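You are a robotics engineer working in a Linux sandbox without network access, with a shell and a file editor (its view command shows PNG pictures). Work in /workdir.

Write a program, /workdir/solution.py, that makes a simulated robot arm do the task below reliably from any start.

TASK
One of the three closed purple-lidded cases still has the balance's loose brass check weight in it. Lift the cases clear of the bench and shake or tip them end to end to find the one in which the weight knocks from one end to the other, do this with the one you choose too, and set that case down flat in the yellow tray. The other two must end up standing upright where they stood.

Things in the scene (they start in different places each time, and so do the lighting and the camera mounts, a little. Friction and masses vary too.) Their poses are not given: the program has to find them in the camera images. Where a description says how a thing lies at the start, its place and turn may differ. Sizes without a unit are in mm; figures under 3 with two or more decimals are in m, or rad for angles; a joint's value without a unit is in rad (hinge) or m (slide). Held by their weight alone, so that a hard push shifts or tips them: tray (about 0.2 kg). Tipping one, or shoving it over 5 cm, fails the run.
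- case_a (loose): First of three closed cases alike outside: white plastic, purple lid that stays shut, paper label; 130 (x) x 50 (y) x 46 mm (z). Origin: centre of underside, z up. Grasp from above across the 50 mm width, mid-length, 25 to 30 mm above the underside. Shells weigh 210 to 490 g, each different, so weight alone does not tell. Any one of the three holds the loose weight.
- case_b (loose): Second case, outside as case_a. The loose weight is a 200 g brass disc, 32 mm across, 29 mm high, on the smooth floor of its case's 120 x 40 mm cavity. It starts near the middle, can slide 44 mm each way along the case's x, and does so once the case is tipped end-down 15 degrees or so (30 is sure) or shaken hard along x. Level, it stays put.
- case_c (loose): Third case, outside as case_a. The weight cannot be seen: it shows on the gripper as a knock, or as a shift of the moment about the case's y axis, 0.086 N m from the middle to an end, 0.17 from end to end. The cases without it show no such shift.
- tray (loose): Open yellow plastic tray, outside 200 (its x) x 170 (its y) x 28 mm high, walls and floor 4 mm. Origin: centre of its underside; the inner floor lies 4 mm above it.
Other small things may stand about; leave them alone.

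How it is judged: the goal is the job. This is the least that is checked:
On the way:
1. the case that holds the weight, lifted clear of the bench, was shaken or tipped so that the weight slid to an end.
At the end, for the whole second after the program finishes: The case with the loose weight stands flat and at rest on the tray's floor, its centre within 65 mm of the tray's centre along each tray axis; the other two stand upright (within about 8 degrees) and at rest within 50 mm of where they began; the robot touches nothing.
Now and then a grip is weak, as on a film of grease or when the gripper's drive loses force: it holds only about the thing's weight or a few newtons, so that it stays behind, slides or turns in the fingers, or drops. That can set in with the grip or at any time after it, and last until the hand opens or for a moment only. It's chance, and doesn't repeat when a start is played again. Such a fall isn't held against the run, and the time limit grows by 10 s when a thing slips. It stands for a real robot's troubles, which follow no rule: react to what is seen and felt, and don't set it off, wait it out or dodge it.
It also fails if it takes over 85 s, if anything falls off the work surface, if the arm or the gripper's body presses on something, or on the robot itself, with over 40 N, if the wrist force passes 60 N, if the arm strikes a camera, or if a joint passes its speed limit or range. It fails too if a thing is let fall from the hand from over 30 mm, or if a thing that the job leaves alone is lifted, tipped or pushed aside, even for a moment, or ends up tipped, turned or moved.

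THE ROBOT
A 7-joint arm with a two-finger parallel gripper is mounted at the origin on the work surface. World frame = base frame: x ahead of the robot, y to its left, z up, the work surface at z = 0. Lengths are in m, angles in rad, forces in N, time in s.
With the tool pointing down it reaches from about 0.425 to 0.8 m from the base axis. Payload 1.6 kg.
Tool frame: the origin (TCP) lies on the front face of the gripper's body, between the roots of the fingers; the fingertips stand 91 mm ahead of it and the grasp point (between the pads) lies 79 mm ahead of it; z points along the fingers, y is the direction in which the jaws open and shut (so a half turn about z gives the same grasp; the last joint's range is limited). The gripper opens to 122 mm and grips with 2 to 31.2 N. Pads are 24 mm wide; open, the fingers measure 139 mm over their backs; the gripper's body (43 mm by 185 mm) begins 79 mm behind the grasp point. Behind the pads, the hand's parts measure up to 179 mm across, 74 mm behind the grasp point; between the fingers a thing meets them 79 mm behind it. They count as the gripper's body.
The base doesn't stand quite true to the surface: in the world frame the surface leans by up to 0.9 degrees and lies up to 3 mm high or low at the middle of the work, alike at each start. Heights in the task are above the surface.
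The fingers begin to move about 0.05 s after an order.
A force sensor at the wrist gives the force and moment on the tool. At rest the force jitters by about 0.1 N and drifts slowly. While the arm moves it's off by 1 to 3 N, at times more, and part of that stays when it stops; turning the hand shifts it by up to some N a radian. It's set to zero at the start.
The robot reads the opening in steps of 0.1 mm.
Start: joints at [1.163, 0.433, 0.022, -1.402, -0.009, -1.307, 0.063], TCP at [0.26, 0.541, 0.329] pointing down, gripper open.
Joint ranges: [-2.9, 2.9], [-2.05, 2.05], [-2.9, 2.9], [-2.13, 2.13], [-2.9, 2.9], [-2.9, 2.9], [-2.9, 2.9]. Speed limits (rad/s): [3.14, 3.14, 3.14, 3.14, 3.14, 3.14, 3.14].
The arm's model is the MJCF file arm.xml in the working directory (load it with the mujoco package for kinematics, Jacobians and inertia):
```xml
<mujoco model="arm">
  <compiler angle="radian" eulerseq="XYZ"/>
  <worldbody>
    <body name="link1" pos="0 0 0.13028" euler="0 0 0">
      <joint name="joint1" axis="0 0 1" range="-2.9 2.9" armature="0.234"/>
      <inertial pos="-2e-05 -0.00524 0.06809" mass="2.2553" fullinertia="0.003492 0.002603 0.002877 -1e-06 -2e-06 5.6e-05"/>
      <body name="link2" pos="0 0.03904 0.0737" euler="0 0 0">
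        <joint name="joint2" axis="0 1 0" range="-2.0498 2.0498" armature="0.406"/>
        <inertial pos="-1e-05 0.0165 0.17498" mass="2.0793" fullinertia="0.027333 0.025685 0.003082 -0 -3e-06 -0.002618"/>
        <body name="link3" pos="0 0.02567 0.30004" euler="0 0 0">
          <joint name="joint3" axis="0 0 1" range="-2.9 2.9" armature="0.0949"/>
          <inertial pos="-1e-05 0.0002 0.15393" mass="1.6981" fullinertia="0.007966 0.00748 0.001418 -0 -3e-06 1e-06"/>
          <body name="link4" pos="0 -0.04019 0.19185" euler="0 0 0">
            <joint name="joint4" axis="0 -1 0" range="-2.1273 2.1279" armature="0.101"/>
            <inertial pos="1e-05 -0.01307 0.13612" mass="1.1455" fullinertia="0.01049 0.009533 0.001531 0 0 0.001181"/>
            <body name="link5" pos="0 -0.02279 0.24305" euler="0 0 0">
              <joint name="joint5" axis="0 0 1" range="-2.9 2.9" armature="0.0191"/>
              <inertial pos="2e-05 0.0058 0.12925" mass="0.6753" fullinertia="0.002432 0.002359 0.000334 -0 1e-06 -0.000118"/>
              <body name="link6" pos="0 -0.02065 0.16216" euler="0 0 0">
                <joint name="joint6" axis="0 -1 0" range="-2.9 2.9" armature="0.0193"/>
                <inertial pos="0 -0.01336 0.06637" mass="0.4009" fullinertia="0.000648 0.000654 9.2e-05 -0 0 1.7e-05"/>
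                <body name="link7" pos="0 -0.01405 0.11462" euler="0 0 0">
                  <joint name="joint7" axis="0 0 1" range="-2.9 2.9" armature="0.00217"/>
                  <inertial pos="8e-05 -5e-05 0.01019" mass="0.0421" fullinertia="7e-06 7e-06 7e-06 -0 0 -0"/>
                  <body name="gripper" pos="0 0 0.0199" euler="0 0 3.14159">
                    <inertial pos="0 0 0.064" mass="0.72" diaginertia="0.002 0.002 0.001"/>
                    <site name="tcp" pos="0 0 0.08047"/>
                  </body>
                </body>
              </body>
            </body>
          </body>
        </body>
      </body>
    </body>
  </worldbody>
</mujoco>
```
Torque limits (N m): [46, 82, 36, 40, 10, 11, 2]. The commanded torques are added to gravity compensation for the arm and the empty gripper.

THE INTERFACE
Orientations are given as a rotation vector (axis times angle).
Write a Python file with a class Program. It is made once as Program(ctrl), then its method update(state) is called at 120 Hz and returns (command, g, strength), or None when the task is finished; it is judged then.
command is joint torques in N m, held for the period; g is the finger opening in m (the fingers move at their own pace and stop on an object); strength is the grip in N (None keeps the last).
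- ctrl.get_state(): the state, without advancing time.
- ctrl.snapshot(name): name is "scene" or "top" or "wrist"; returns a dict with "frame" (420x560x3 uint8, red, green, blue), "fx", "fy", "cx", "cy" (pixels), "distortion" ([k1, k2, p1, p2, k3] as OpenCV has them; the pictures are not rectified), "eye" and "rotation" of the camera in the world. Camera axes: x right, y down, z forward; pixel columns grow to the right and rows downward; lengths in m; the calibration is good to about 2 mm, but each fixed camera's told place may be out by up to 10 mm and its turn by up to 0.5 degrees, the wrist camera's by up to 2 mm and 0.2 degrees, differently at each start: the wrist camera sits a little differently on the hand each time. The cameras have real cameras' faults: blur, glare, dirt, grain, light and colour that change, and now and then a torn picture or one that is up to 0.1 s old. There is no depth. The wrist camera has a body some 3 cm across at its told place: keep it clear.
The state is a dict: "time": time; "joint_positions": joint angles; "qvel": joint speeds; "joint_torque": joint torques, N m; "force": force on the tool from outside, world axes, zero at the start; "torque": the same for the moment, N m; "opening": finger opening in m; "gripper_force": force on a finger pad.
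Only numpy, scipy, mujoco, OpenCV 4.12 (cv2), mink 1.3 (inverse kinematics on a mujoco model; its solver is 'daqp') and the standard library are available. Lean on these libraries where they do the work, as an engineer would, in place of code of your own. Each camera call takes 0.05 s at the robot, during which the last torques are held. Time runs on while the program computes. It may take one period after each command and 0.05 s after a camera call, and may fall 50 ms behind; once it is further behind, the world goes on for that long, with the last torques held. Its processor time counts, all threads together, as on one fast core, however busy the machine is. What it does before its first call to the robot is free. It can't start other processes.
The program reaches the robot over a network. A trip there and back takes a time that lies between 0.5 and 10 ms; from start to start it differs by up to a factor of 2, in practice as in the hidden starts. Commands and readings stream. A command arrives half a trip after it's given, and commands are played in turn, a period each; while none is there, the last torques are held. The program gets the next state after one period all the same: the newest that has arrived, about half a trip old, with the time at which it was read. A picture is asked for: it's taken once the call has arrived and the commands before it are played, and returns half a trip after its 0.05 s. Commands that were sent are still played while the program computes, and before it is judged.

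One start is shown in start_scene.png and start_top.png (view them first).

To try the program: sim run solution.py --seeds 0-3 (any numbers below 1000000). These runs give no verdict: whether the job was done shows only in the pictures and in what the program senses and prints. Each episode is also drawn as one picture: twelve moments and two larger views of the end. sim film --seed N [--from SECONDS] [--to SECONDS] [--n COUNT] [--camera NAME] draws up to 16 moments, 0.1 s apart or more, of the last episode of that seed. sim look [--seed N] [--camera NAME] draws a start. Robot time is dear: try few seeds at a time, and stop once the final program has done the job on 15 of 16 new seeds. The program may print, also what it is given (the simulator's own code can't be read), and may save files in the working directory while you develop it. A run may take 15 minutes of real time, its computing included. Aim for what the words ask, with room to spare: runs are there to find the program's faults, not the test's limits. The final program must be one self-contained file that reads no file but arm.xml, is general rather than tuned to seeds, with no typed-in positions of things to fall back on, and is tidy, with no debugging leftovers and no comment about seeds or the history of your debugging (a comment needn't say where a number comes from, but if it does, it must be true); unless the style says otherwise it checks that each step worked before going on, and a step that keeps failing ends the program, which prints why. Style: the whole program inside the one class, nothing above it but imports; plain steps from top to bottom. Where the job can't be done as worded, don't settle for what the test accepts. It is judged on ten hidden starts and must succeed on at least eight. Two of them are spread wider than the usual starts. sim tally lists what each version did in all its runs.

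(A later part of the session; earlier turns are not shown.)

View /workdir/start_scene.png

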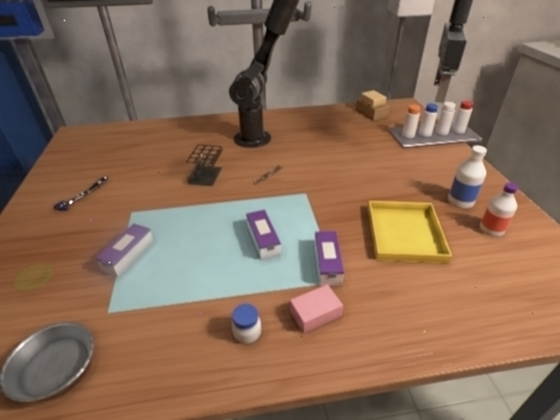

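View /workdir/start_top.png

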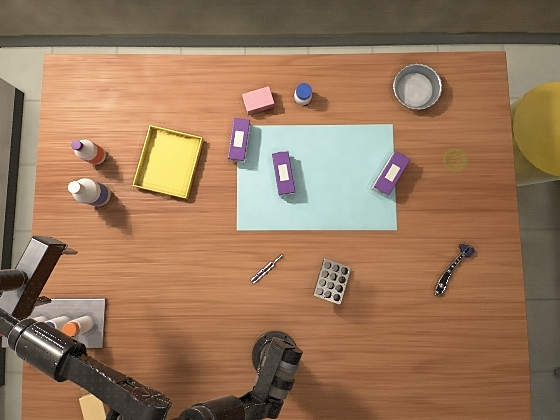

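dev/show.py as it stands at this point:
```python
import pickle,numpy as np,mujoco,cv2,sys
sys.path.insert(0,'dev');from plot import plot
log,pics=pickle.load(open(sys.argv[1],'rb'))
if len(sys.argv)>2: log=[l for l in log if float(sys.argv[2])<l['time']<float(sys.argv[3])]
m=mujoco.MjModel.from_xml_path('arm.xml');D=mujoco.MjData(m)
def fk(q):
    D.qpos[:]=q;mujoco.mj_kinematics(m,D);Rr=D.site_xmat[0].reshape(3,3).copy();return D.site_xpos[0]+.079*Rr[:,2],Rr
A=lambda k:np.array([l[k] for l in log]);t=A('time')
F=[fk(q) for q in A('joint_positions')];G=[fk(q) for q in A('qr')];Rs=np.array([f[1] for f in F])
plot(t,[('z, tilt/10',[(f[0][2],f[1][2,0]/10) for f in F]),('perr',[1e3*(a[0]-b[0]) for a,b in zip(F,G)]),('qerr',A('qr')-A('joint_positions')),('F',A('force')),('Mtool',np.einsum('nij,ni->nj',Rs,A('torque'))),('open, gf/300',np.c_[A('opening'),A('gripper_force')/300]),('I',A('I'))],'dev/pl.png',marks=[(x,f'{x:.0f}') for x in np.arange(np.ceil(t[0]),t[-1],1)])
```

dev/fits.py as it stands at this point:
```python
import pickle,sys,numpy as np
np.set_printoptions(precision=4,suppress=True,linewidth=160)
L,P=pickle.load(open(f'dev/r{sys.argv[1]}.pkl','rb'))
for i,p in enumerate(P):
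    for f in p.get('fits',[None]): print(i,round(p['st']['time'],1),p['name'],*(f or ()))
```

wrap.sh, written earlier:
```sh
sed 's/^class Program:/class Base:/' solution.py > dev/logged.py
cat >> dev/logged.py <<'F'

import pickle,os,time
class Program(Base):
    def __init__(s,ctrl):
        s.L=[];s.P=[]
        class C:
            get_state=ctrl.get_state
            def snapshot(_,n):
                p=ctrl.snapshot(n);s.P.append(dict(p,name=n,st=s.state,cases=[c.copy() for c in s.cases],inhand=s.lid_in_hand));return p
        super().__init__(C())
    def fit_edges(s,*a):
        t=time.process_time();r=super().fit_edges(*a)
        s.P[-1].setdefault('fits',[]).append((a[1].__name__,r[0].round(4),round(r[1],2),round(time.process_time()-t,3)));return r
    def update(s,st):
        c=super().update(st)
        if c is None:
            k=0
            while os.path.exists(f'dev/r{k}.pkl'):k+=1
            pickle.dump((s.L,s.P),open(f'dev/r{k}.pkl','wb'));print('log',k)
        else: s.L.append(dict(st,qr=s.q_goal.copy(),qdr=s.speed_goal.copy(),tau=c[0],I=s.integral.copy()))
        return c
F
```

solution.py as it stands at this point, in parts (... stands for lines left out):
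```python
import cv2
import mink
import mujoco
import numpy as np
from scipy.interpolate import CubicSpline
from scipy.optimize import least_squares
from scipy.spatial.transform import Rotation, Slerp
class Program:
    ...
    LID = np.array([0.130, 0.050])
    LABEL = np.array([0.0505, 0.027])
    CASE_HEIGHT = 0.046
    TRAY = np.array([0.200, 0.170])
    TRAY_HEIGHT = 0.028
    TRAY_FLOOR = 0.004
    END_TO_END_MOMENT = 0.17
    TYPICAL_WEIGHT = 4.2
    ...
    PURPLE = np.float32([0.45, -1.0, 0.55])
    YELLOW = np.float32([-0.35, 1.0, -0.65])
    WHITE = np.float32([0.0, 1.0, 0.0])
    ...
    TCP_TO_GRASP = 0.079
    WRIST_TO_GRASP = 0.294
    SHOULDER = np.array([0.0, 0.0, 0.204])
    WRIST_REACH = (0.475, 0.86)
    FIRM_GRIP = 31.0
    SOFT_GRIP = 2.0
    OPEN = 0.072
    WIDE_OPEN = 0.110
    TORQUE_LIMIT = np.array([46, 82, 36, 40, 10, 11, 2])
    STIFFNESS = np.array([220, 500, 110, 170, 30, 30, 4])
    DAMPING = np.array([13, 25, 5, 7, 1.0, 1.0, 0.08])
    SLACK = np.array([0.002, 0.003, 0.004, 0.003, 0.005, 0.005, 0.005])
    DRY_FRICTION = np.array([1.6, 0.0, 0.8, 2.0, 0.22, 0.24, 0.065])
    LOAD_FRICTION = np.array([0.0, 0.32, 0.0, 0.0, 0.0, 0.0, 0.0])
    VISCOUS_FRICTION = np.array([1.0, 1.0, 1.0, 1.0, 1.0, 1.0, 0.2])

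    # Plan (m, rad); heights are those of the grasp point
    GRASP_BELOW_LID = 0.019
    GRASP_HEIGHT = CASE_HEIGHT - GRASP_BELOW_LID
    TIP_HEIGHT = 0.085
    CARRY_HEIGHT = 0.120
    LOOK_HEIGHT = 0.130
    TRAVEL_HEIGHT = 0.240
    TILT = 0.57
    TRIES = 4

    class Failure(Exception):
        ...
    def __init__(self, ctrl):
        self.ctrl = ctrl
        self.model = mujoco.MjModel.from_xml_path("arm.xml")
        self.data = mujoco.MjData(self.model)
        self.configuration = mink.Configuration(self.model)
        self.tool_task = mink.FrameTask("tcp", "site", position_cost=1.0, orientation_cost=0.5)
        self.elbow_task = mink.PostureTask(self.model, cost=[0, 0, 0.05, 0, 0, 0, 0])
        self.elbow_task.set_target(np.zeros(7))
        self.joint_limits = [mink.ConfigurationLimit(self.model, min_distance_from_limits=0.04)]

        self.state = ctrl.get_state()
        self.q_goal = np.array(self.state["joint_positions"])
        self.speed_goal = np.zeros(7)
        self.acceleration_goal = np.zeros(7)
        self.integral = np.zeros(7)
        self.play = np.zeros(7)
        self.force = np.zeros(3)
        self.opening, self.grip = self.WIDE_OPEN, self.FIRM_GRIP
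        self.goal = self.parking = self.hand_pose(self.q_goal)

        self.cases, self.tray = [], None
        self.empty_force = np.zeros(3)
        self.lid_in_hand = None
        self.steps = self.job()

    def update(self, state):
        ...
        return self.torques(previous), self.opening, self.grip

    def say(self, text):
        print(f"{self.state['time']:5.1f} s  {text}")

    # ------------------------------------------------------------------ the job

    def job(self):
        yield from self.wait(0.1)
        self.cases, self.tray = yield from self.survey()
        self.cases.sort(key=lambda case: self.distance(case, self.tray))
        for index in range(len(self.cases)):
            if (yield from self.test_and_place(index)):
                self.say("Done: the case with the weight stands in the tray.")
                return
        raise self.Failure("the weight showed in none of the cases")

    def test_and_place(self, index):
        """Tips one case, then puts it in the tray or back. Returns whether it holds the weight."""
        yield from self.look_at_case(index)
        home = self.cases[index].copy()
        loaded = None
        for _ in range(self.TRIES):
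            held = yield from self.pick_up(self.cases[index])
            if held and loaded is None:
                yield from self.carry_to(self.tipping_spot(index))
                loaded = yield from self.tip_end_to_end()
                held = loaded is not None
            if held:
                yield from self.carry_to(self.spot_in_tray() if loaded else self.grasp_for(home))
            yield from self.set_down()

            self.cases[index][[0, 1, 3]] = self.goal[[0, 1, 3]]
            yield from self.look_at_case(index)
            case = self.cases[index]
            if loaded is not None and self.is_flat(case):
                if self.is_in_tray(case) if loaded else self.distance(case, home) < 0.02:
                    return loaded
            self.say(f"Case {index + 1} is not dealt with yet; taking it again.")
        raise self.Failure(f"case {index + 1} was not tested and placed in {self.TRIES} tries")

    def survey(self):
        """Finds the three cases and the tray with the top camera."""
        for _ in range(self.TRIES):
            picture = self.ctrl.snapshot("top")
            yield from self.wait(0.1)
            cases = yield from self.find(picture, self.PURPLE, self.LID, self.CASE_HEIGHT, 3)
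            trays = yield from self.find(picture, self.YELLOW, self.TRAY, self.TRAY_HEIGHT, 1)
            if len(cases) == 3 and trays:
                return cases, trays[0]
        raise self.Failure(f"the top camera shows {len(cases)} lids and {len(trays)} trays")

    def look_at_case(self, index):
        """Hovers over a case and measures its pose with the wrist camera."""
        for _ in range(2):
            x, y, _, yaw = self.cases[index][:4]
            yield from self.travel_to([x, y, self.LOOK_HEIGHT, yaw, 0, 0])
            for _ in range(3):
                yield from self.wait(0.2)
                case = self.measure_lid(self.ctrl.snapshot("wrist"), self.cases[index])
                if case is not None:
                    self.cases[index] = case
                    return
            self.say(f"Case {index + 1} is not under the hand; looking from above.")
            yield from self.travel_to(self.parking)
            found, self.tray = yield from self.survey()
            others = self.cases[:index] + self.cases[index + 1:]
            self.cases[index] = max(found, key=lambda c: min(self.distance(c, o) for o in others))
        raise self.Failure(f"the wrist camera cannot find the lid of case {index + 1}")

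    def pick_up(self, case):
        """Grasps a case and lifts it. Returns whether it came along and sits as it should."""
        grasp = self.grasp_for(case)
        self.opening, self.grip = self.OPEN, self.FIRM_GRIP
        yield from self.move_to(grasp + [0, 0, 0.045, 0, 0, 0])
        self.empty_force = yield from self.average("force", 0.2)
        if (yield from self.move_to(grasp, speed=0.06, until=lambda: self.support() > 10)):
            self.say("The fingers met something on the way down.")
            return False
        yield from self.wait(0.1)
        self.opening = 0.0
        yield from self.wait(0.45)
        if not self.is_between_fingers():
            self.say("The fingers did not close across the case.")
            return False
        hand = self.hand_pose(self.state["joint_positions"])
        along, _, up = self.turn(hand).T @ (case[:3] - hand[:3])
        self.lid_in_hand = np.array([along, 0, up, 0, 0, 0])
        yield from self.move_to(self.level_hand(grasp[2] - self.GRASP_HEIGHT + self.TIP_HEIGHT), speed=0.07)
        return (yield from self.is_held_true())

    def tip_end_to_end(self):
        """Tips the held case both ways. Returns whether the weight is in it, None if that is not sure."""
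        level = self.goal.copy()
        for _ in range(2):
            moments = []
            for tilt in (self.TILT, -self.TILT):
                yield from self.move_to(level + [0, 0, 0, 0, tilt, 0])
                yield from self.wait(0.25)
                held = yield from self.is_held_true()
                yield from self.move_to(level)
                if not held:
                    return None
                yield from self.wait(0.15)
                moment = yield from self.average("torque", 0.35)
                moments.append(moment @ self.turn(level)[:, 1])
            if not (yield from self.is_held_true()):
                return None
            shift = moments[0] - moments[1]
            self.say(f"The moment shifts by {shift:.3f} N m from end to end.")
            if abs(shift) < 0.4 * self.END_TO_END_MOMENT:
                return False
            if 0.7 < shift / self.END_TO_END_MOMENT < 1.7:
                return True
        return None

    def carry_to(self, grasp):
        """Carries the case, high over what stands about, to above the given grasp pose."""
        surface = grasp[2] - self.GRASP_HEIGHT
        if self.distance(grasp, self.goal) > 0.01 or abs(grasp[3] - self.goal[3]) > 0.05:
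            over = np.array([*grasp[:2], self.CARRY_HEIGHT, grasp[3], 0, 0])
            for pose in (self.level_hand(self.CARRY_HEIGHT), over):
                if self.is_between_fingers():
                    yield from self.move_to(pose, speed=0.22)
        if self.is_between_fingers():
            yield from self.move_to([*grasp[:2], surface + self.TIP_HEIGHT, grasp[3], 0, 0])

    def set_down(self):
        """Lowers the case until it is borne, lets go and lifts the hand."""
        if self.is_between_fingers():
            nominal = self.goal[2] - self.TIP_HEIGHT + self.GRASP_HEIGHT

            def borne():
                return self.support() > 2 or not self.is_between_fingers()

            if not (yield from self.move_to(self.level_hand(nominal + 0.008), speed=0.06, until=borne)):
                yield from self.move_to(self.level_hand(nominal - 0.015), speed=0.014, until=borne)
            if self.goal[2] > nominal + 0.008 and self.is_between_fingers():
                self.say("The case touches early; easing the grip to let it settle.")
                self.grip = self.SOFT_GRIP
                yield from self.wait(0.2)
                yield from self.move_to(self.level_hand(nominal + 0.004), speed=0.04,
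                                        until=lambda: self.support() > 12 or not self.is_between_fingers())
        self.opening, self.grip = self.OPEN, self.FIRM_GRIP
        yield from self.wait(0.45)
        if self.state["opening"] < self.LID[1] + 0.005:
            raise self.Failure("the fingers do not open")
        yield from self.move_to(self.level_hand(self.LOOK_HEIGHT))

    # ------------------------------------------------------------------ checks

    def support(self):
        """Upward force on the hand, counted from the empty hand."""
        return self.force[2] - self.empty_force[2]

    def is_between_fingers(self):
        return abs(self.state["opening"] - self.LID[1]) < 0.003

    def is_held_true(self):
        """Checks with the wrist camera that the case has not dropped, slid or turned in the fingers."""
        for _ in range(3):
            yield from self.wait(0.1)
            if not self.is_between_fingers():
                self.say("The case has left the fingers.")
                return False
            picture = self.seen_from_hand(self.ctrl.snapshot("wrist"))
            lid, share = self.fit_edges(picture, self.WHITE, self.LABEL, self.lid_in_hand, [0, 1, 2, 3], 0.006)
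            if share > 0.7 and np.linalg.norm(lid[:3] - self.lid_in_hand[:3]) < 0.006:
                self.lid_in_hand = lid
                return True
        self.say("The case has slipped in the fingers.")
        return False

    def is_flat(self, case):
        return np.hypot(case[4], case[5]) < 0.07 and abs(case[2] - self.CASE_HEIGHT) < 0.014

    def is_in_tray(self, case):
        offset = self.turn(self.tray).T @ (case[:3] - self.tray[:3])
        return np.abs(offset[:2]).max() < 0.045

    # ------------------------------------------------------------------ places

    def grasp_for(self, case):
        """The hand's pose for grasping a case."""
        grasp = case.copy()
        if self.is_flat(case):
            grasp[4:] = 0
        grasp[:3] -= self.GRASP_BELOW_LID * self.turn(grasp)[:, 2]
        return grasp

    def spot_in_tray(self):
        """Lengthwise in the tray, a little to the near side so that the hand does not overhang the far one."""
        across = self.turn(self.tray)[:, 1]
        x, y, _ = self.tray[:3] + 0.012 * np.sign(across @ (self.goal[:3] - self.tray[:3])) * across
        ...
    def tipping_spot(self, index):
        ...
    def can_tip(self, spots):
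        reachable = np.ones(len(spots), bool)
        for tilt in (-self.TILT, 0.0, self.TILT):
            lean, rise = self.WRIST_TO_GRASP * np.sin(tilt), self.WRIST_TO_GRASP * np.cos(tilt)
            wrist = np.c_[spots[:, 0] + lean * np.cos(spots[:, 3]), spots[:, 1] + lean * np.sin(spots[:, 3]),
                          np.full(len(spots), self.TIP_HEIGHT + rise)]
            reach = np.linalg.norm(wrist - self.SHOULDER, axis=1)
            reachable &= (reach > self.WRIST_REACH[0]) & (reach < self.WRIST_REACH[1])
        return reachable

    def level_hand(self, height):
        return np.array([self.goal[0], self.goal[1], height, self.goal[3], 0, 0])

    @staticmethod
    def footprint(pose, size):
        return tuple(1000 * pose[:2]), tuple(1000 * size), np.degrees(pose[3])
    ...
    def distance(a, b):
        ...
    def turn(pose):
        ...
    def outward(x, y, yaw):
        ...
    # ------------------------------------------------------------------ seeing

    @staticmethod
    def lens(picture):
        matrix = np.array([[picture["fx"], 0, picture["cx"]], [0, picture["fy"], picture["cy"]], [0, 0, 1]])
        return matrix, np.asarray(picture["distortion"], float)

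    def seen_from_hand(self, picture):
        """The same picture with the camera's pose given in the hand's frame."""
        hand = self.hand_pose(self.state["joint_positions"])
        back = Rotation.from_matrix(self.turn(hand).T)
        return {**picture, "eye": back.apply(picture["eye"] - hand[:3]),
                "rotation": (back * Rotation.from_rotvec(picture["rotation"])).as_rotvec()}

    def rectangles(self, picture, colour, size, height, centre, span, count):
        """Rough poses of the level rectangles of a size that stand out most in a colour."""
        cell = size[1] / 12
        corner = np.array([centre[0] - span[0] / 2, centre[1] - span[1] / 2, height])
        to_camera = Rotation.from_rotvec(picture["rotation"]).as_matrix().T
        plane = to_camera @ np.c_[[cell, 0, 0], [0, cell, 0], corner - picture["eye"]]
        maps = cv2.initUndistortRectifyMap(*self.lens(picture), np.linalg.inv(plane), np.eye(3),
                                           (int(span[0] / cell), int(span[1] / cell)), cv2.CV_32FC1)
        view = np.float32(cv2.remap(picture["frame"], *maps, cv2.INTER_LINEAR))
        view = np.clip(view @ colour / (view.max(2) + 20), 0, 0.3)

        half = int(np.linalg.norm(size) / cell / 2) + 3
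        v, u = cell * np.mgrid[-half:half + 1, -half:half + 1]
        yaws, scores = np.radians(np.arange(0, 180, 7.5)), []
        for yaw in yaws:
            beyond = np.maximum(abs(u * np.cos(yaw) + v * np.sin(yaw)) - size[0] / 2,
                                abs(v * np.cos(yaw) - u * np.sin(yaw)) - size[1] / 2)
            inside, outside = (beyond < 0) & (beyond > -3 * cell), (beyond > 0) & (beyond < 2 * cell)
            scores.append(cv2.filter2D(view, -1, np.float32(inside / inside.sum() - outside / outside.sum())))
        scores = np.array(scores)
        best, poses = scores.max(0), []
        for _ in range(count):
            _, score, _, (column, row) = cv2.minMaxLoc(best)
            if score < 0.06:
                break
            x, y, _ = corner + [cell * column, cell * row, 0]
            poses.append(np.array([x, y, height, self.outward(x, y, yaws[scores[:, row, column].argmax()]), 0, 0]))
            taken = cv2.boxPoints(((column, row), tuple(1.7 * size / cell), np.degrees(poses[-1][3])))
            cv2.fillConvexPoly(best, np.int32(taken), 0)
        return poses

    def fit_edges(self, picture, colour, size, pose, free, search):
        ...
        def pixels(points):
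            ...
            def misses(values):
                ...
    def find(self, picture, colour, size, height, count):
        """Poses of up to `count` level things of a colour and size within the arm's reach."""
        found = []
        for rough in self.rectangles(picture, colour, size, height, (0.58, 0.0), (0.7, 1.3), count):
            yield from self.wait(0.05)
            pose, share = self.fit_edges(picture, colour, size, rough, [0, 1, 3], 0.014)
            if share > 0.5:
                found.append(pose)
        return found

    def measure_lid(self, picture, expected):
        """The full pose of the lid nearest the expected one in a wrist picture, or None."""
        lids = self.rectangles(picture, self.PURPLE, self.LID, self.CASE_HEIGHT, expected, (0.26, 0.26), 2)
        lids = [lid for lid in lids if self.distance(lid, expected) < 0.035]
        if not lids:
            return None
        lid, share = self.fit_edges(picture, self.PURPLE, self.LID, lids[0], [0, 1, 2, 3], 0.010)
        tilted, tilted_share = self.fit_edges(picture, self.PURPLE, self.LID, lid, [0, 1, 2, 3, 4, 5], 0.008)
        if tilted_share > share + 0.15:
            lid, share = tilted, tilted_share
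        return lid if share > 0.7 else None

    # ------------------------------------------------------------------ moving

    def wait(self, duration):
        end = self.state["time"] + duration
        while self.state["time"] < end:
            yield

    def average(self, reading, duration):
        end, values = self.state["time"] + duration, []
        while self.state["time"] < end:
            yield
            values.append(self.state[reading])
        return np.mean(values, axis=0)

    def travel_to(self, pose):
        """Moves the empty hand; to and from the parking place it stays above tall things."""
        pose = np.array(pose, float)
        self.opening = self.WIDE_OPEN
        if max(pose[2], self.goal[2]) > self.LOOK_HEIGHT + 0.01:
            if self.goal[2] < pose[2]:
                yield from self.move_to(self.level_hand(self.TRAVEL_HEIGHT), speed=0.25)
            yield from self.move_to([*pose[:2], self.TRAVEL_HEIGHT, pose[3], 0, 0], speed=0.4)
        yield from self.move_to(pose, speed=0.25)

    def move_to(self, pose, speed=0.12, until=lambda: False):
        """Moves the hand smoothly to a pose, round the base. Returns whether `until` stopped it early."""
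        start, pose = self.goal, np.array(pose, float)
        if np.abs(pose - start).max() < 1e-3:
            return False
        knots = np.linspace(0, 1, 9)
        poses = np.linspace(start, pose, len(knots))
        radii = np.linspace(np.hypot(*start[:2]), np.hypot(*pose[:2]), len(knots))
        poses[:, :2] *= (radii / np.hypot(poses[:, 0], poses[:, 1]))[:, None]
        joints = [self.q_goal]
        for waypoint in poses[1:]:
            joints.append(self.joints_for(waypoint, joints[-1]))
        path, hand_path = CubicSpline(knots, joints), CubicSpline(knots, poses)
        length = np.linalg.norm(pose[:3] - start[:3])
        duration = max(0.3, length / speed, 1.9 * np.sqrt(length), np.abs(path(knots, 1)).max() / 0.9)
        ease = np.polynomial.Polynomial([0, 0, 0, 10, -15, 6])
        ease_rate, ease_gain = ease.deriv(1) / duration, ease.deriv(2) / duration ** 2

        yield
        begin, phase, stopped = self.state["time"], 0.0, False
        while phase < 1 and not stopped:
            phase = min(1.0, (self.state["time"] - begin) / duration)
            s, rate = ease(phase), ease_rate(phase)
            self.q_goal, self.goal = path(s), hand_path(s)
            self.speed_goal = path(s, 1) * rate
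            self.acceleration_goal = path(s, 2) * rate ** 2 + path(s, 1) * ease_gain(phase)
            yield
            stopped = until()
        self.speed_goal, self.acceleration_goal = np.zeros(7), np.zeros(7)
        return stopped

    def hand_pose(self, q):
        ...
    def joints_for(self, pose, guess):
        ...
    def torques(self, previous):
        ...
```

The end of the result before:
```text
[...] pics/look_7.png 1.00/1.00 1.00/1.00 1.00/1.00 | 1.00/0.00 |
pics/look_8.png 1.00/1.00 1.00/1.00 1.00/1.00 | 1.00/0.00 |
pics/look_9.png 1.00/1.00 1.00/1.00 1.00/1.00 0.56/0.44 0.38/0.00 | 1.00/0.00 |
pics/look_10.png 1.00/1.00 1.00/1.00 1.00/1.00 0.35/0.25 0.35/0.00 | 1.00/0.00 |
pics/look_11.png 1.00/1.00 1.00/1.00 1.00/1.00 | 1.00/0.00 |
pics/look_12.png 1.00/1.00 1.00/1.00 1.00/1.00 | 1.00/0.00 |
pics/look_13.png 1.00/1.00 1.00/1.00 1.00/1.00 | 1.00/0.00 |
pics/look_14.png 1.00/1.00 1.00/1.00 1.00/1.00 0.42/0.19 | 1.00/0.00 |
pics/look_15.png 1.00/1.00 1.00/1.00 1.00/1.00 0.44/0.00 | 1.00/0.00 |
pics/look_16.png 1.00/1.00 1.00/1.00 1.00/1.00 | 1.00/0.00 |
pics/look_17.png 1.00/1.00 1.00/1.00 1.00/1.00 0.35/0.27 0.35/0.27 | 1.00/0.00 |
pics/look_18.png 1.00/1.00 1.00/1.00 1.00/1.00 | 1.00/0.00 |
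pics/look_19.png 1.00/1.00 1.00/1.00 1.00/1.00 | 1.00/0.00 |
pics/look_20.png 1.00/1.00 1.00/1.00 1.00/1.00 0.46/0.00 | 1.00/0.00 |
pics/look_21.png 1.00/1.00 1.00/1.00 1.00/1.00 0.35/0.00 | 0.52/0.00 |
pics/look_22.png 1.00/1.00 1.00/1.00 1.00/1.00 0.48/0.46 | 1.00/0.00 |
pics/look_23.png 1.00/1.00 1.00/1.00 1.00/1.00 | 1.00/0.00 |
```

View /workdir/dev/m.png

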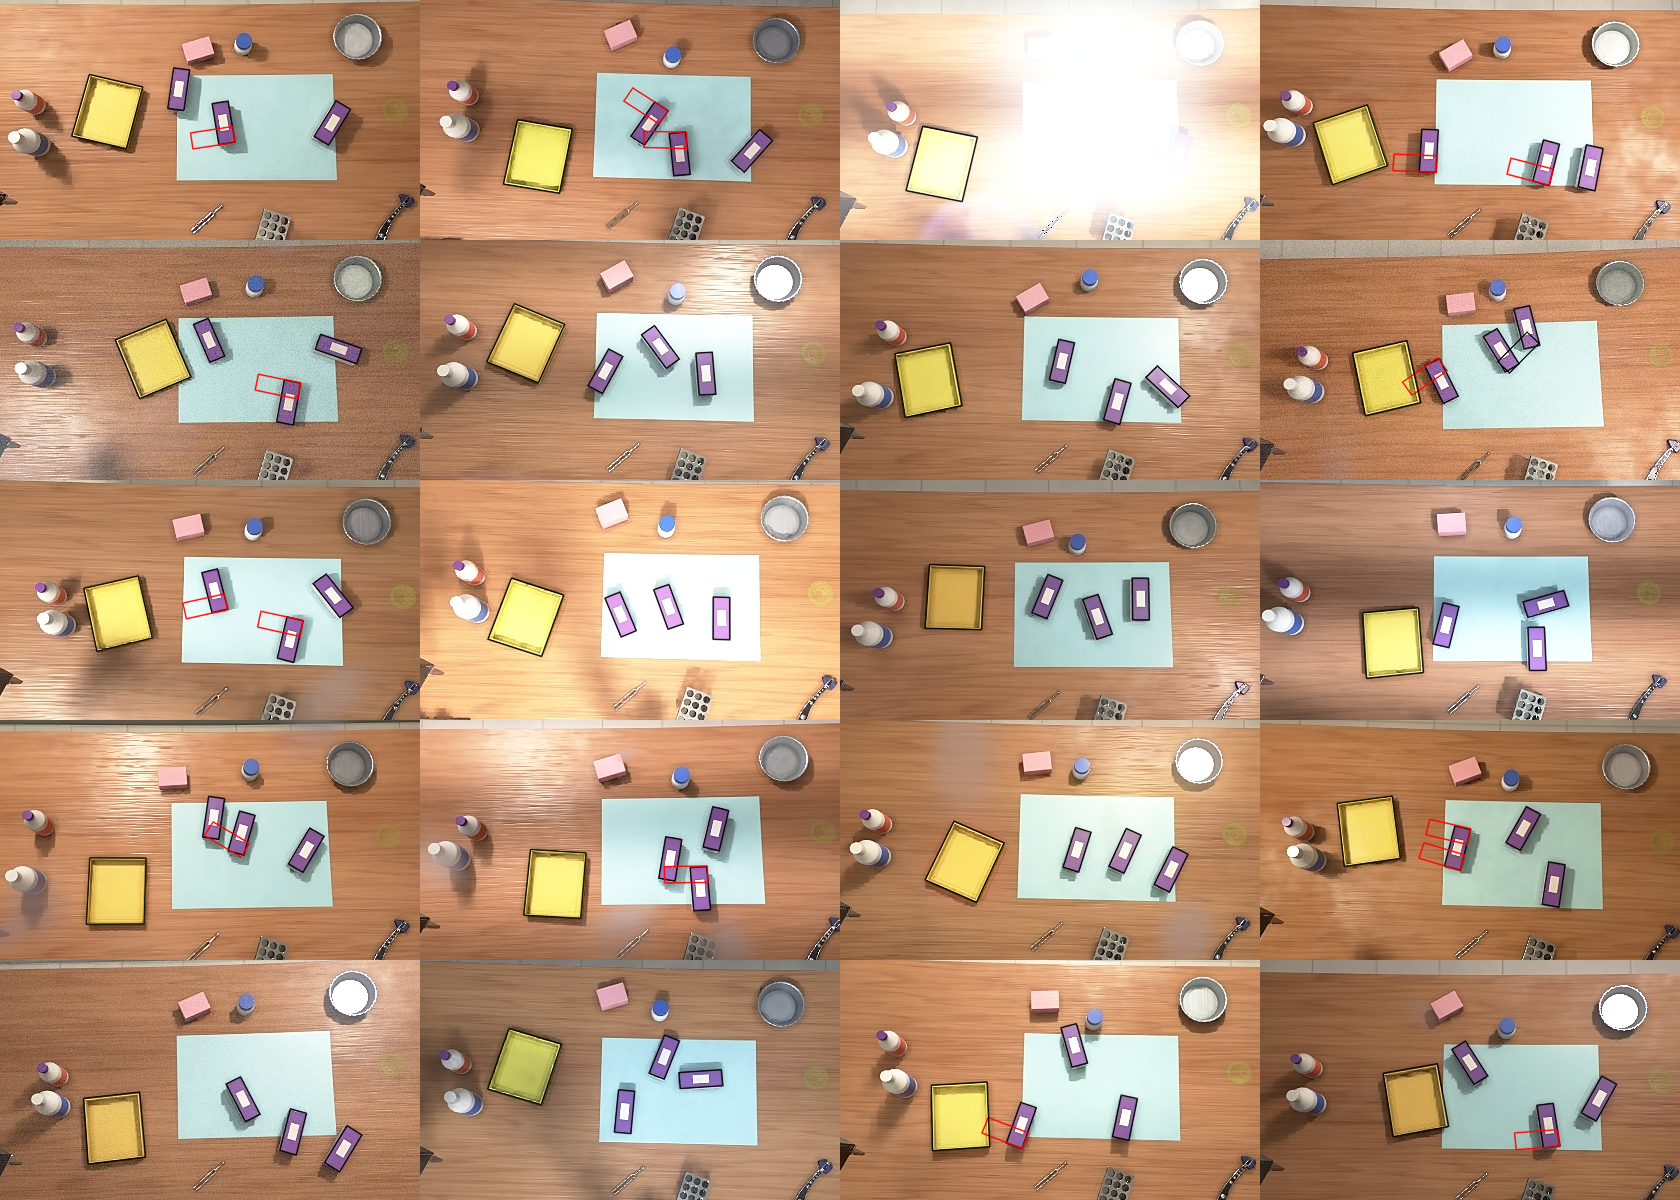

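```bash
cd /workdir; python - <<'E'
s=open('solution.py').read()
a=s.index("    def job(self):");b=s.index("    def is_flat(self")
s=s[:a]+'''    def job(self):
        self.cases, self.tray = yield from self.survey()
        yield from self.look_at_tray()
        self.cases.sort(key=lambda case: self.distance(case, self.tray))
        for index in range(len(self.cases)):
            if (yield from self.test_and_place(index)):
                self.say("Done: the case with the weight stands in the tray.")
                return
        raise self.Failure("the weight showed in none of the cases")

    def test_and_place(self, index):
        """Tips one case, then puts it in the tray or back. Returns whether it holds the weight."""
        yield from self.look_at_case(index)
        home = self.grasp_for(self.cases[index])
        loaded = None
        for _ in range(self.TRIES):
            place = self.grasp_for(self.cases[index])
            held = yield from self.pick_up(index)
            if held and loaded is None:
                place = self.tipping_spot(index)
                yield from self.carry_to(place)
                loaded = yield from self.tip_end_to_end()
                held = loaded is not None
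            if held:
                place = self.spot_in_tray() if loaded else home
                yield from self.carry_to(place)
            yield from self.set_down(place)

            self.cases[index][[0, 1, 3]] = self.goal[[0, 1, 3]]
            yield from self.look_at_case(index)
            case = self.cases[index]
            if loaded is not None and self.is_flat(case):
                if self.is_in_tray(case) if loaded else self.distance(case, home) < 0.02:
                    return loaded
            self.say(f"Case {index + 1} is not dealt with yet; taking it again.")
        raise self.Failure(f"case {index + 1} was not tested and placed in {self.TRIES} tries")

    def survey(self):
        """Finds the three cases and the tray. What glare or dirt hides from one camera, the next may show."""
        cases, trays = [], []
        views = [("top", None), ("scene", None)] * 2 + [("wrist", bearing) for bearing in (0.6, 0.2, -0.2, -0.6)]
        for camera, bearing in views:
            if bearing is not None:
                yield from self.travel_to([0.55 * np.cos(bearing), 0.55 * np.sin(bearing), 0.34, bearing, 0, 0])
            yield from self.wait(0.15)
            picture = self.ctrl.snapshot(camera)
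            for case in (yield from self.find(picture, self.PURPLE, self.LID, self.CASE_HEIGHT, 3)):
                if all(self.distance(case, known) > 0.045 for known in cases):
                    cases.append(case)
            trays = trays or (yield from self.find(picture, self.YELLOW, self.TRAY, self.TRAY_HEIGHT, 1))
            if len(cases) >= 3 and trays:
                return cases[:3], trays[0]
        raise self.Failure(f"the cameras show {len(cases)} of 3 lids and {len(trays)} of 1 tray")

    def look_at_tray(self):
        """Measures the tray more closely with the wrist camera."""
        yield from self.travel_to(self.high_view(self.tray, 0.0))
        for _ in range(2):
            yield from self.wait(0.2)
            trays = yield from self.find(self.ctrl.snapshot("wrist"), self.YELLOW, self.TRAY, self.TRAY_HEIGHT, 1)
            if trays and self.distance(trays[0], self.tray) < 0.05:
                self.tray = trays[0]
                return
        self.say("The wrist camera shows the tray badly; keeping the fixed camera's measurement.")

    def look_at_case(self, index):
        """Measures a case with the wrist camera, from close above or else from either side."""
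        others = self.cases[:index] + self.cases[index + 1:]
        for _ in range(2):
            case = self.cases[index]
            close = [case[0], case[1], self.LOOK_HEIGHT, case[3], 0, 0]
            for view in (close, close, self.high_view(case, 0.08), self.high_view(case, -0.08)):
                yield from self.travel_to(view)
                yield from self.wait(0.2)
                lid = yield from self.measure_lid(self.ctrl.snapshot("wrist"), case, others)
                if lid is not None:
                    self.cases[index] = lid
                    return
            self.say(f"Case {index + 1} is not where it should be; surveying again.")
            yield from self.travel_to(self.parking)
            found, self.tray = yield from self.survey()
            yield from self.look_at_tray()
            self.cases[index] = max(found, key=lambda lid: min(self.distance(lid, other) for other in others))
        raise self.Failure(f"the wrist camera cannot find the lid of case {index + 1}")

    def pick_up(self, index):
        """Grasps a case and lifts it. Returns whether it came along and sits as it should."""
        grasp = self.grasp_for(self.cases[index])
        if self.distance(grasp, self.goal) > 0.03 or abs(grasp[3] - self.goal[3]) > 0.2:
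            yield from self.travel_to([grasp[0], grasp[1], self.LOOK_HEIGHT, grasp[3], 0, 0])
        self.opening = self.OPEN
        yield from self.move_to(grasp + [*(0.045 * self.turn(grasp)[:, 2]), 0, 0, 0])
        self.empty_force = yield from self.average("force", 0.2)
        if (yield from self.move_to(grasp, speed=0.06, until=lambda: self.support() > 10)):
            self.say("The fingers met something on the way down.")
            return False
        self.opening = 0.0
        yield from self.wait(0.45)
        if not self.is_between_fingers():
            self.say("The fingers did not close across the case.")
            return False
        self.label_in_hand = self.measure_label(np.array([0, 0, self.GRASP_BELOW_LID, 0, 0, 0]), 0.010)
        yield from self.move_to(self.level_hand(grasp[2] + self.TIP_LIFT), speed=0.07)
        return (yield from self.is_held_true())

    def tip_end_to_end(self):
        """Tips the held case both ways. Returns whether the weight is in it, None if that is not sure."""
        level = self.goal.copy()
        for _ in range(2):
            moments = []
            for tilt in (self.TILT, -self.TILT):
                if self.is_between_fingers():
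                    yield from self.move_to(level + [0, 0, 0, 0, tilt, 0])
                    yield from self.wait(0.4)
                    yield from self.move_to(level)
                    yield from self.wait(0.15)
                moment = yield from self.average("torque", 0.4)
                moments.append(moment @ self.turn(level)[:, 1])
                if not (yield from self.is_held_true()):
                    return None
            shift = moments[0] - moments[1]
            self.say(f"The moment shifts by {shift:.3f} N m from end to end.")
            if abs(shift) < 0.4 * self.END_TO_END_MOMENT:
                return False
            if 0.65 < shift / self.END_TO_END_MOMENT < 1.7:
                return True
        return None

    def carry_to(self, place):
        """Carries the case to above a place, high over what stands about. Stops if the case drops."""
        above = place + [0, 0, self.TIP_LIFT, 0, 0, 0]
        route = [above]
        if self.distance(place, self.goal) > 0.01 or abs(place[3] - self.goal[3]) > 0.05:
            route = [self.level_hand(self.CARRY_HEIGHT), [*place[:2], self.CARRY_HEIGHT, *place[3:]], above]
        for pose in route:
            if self.is_between_fingers():
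                yield from self.move_to(pose, speed=0.18, until=lambda: not self.is_between_fingers())

    def set_down(self, place):
        """Lowers the case until it is borne, lets go and lifts the hand."""
        def borne(force=2.0):
            return self.support() > force or not self.is_between_fingers()

        if self.is_between_fingers():
            if not (yield from self.move_to(self.level_hand(place[2] + 0.008), speed=0.05, until=borne)):
                yield from self.move_to(self.level_hand(place[2] - 0.015), speed=0.014, until=borne)
            if self.goal[2] > place[2] + 0.007 and self.is_between_fingers():
                self.say("The case touches early; easing the grip to let it settle.")
                self.grip = self.SOFT_GRIP
                yield from self.wait(0.2)
                yield from self.move_to(self.level_hand(place[2] + 0.004), speed=0.04, until=lambda: borne(12.0))
        self.opening, self.grip = self.OPEN, self.FIRM_GRIP
        yield from self.wait(0.45)
        if self.state["opening"] < self.LID[1] + 0.005:
            raise self.Failure("the fingers do not open")
        yield from self.move_to(self.level_hand(self.LOOK_HEIGHT))

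    # ------------------------------------------------------------------ checks

    def support(self):
        """Upward force on the hand, counted from the empty hand."""
        return self.force[2] - self.empty_force[2]

    def is_between_fingers(self):
        return abs(self.state["opening"] - self.LID[1]) < 0.003

    def is_held_true(self):
        """Checks that the case has not dropped and, if its label can be seen, has not slid or turned."""
        for _ in range(3):
            yield from self.wait(0.1)
            if not self.is_between_fingers():
                self.say("The case has left the fingers.")
                return False
            if self.label_in_hand is None:
                return True
            label = self.measure_label(self.label_in_hand, 0.006)
            if label is not None and np.linalg.norm(label[:3] - self.label_in_hand[:3]) < 0.005:
                return True
        self.say("The case has slipped in the fingers.")
        return False

'''+s[b:]
s=s.replace("lid_in_hand","label_in_hand")
s=s.replace("    TIP_HEIGHT = 0.085\n","    TIP_LIFT = 0.058\n").replace("self.TIP_HEIGHT + rise","self.GRASP_HEIGHT + self.TIP_LIFT + rise")
a=s.index("    def seen_from_hand");b=s.index("    def rectangles");s=s[:a]+s[b:]
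a=s.index("    def measure_lid");b=s.index("    # ------------------------------------------------------------------ moving")
s=s[:a]+'''    def measure_lid(self, picture, expected, others):
        """The full pose of the lid in a wrist picture that is the expected one and none of the others, or None."""
        for rough in self.rectangles(picture, self.PURPLE, self.LID, self.CASE_HEIGHT, expected, (0.36, 0.36), 3):
            if self.distance(rough, expected) > 0.035 and any(self.distance(rough, o) < 0.045 for o in others):
                continue
            yield from self.wait(0.03)
            lid, share = self.fit_edges(picture, self.PURPLE, self.LID, rough, [0, 1, 2, 3], 0.010)
            if share < 0.9:
                tilted, tilted_share = self.fit_edges(picture, self.PURPLE, self.LID, lid, [0, 1, 2, 3, 4, 5], 0.012)
                if tilted_share > share + 0.15:
                    lid, share = tilted, tilted_share
            if share > 0.7:
                return lid
        return None

    def measure_label(self, expected, search):
        """The pose of the held case's label in the hand's frame, or None."""
        picture = self.ctrl.snapshot("wrist")
        hand = self.hand_pose(self.state["joint_positions"])
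        back = Rotation.from_matrix(self.turn(hand).T)
        picture = {**picture, "eye": back.apply(picture["eye"] - hand[:3]),
                   "rotation": (back * Rotation.from_rotvec(picture["rotation"])).as_rotvec()}
        label, share = self.fit_edges(picture, self.WHITE, self.LABEL, expected, [0, 1, 2, 3], search)
        return label if share > 0.7 else None

'''+s[b:]
s=s.replace("            if share > 0.5:","            if share > 0.65:")
s=s.replace('''    def level_hand(self''','''    def high_view(self, thing, sideways):
        """A hand pose from which the wrist camera sees a thing ahead of the fingers."""
        x, y, _ = thing[:3] + self.turn(thing) @ [-0.04, sideways, 0]
        return [x, y, self.TRAVEL_HEIGHT, thing[3], 0, 0]

    def level_hand(self''')
a=s.index("    def travel_to");b=s.index("    def move_to")
s=s[:a]+'''    def travel_to(self, pose):
        """Moves the empty hand; between a high and a low pose it goes across at the top, over tall things."""
        self.opening = self.WIDE_OPEN
        if pose[2] > self.goal[2] + 0.05:
            yield from self.move_to(self.level_hand(self.TRAVEL_HEIGHT), speed=0.3)
        elif pose[2] < self.goal[2] - 0.05:
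            yield from self.move_to([*pose[:2], self.TRAVEL_HEIGHT, *pose[3:]], speed=0.3)
        yield from self.move_to(pose, speed=0.3)

'''+s[b:]
open('solution.py','w').write(s)
E
sed -i 's/s.lid_in_hand/s.label_in_hand/' dev/wrap.sh
export OMP_NUM_THREADS=1 OPENBLAS_NUM_THREADS=1; python dev/bed.py 0-15; sh dev/wrap.sh; sim run dev/logged.py --seeds 11; python dev/show.py dev/r1.pkl; python dev/fits.py 1
```

View /workdir/dev/pl.png

```text
0 ok t=21 F=7 v=1.7 lag1 {}
1 ok t=22 F=8 v=1.8 lag2 {}
2 ok t=42 F=8 v=1.7 lag3 {}
3 ok t=40 F=9 v=1.7 lag1 {}
4 ok t=56 F=7 v=1.7 lag2 {}
5 ok t=21 F=8 v=1.6 lag3 {}
6 ok t=61 F=9 v=1.7 lag1 {}
7 ok t=59 F=7 v=1.7 lag2 {}
8 ok t=66 F=8 v=1.9 lag3 {}
9 ok t=51 F=9 v=1.7 lag1 {}
10 ok t=38 F=7 v=1.7 lag2 {}
11 ok t=20 F=9 v=1.8 lag3 {}
12 ok t=40 F=8 v=1.7 lag1 {}
13 ok t=22 F=9 v=1.7 lag2 {}
14 ok t=56 F=9 v=1.8 lag3 {}
15 ok t=37 F=6 v=1.7 lag1 {}
seed 11: ran (47.35 s, 0.2 s of it while the program computed)
  peaks (forces smoothed over 0.04 s; joint_speed as a share of its limit): {'wrist_N': 9.29, 'joint_speed': 0.55}
  printed:
     20.9 s  The moment shifts by 0.015 N m from end to end.
     38.5 s  The moment shifts by 0.165 N m from end to end.
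     45.9 s  Done: the case with the weight stands in the tray.
    log 1
seed 11 drawn, picture: /workdir/pics/film_5_11.png
1 run
0 0.1 top [0.2  0.17] [ 0.4286  0.369   0.028  -0.2077  0.      0.    ] 0.77 0.012
1 0.4 scene [0.13 0.05] [ 0.5527 -0.0641  0.046  -0.2379  0.      0.    ] 0.46 0.012
1 0.4 scene [0.13 0.05] [ 0.4545 -0.3722  0.046  -0.3939  0.      0.    ] 0.0 0.006
2 0.6 top
3 0.8 scene [0.13 0.05] [ 0.5452 -0.0632  0.046  -0.2302  0.      0.    ] 0.44 0.01
3 0.8 scene [0.13 0.05] [ 0.4548 -0.3725  0.046  -0.3768  0.      0.    ] 0.0 0.01
4 2.6 wrist [0.13 0.05] [ 0.4803 -0.0493  0.046  -0.2605  0.      0.    ] 0.56 0.017
4 2.6 wrist [0.13 0.05] [ 0.5286 -0.023   0.046   1.3191  0.      0.    ] 0.35 0.009
5 3.8 wrist [0.13 0.05] [ 0.4795 -0.0488  0.046  -0.2573  0.      0.    ] 0.98 0.016
5 3.8 wrist [0.13 0.05] [ 0.4645 -0.2051  0.046  -0.2205  0.      0.    ] 0.44 0.012
5 3.8 wrist [0.13 0.05] [ 0.5281 -0.0213  0.046   1.3263  0.      0.    ] 0.35 0.014
6 5.0 wrist [0.13 0.05] [ 0.4791 -0.0491  0.046  -0.2559  0.      0.    ] 1.0 0.011
6 5.0 wrist [0.13 0.05] [ 0.4582 -0.3633  0.046  -0.3555  0.      0.    ] 0.9 0.015
6 5.0 wrist [0.13 0.05] [ 0.4636 -0.2038  0.046  -0.2776  0.      0.    ] 0.98 0.011
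7 7.1 wrist [0.2  0.17] [ 0.439   0.371   0.028  -0.2128  0.      0.    ] 1.0 0.009
8 9.5 wrist [0.13 0.05] [ 0.48   -0.0482  0.0482 -0.2542  0.      0.    ] 1.0 0.01
9 11.5 wrist [0.0505 0.027 ] [-0.0034  0.0004  0.0168 -0.0004  0.      0.    ] 1.0 0.016
10 12.5 wrist [0.0505 0.027 ] [-0.003   0.0005  0.0172 -0.0061  0.      0.    ] 0.88 0.016
11 17.7 wrist [0.0505 0.027 ] [-0.0027  0.0003  0.0175 -0.0066  0.      0.    ] 0.94 0.016
12 20.9 wrist [0.0505 0.027 ] [-0.0027  0.0003  0.0175 -0.0074  0.      0.    ] 0.92 0.016
13 26.3 wrist [0.13 0.05] [ 0.4786 -0.0476  0.0479 -0.2571  0.      0.    ] 1.0 0.013
14 27.3 wrist [0.13 0.05] [ 0.4643 -0.2036  0.0481 -0.2766  0.      0.    ] 1.0 0.009
15 29.3 wrist [0.0505 0.027 ] [-0.0025  0.0005  0.0178 -0.0067  0.      0.    ] 0.94 0.012
16 30.3 wrist [0.0505 0.027 ] [-0.0028  0.0004  0.0173 -0.0064  0.      0.    ] 0.96 0.012
17 35.4 wrist [0.0505 0.027 ] [-0.0023  0.0006  0.0179 -0.0095  0.      0.    ] 0.92 0.024
18 38.5 wrist [0.0505 0.027 ] [-0.0027  0.0006  0.0175 -0.0068  0.      0.    ] 0.96 0.02
19 45.8 wrist [0.13 0.05] [ 0.4361  0.3605  0.0525 -0.2094  0.      0.    ] 0.98 0.011
```

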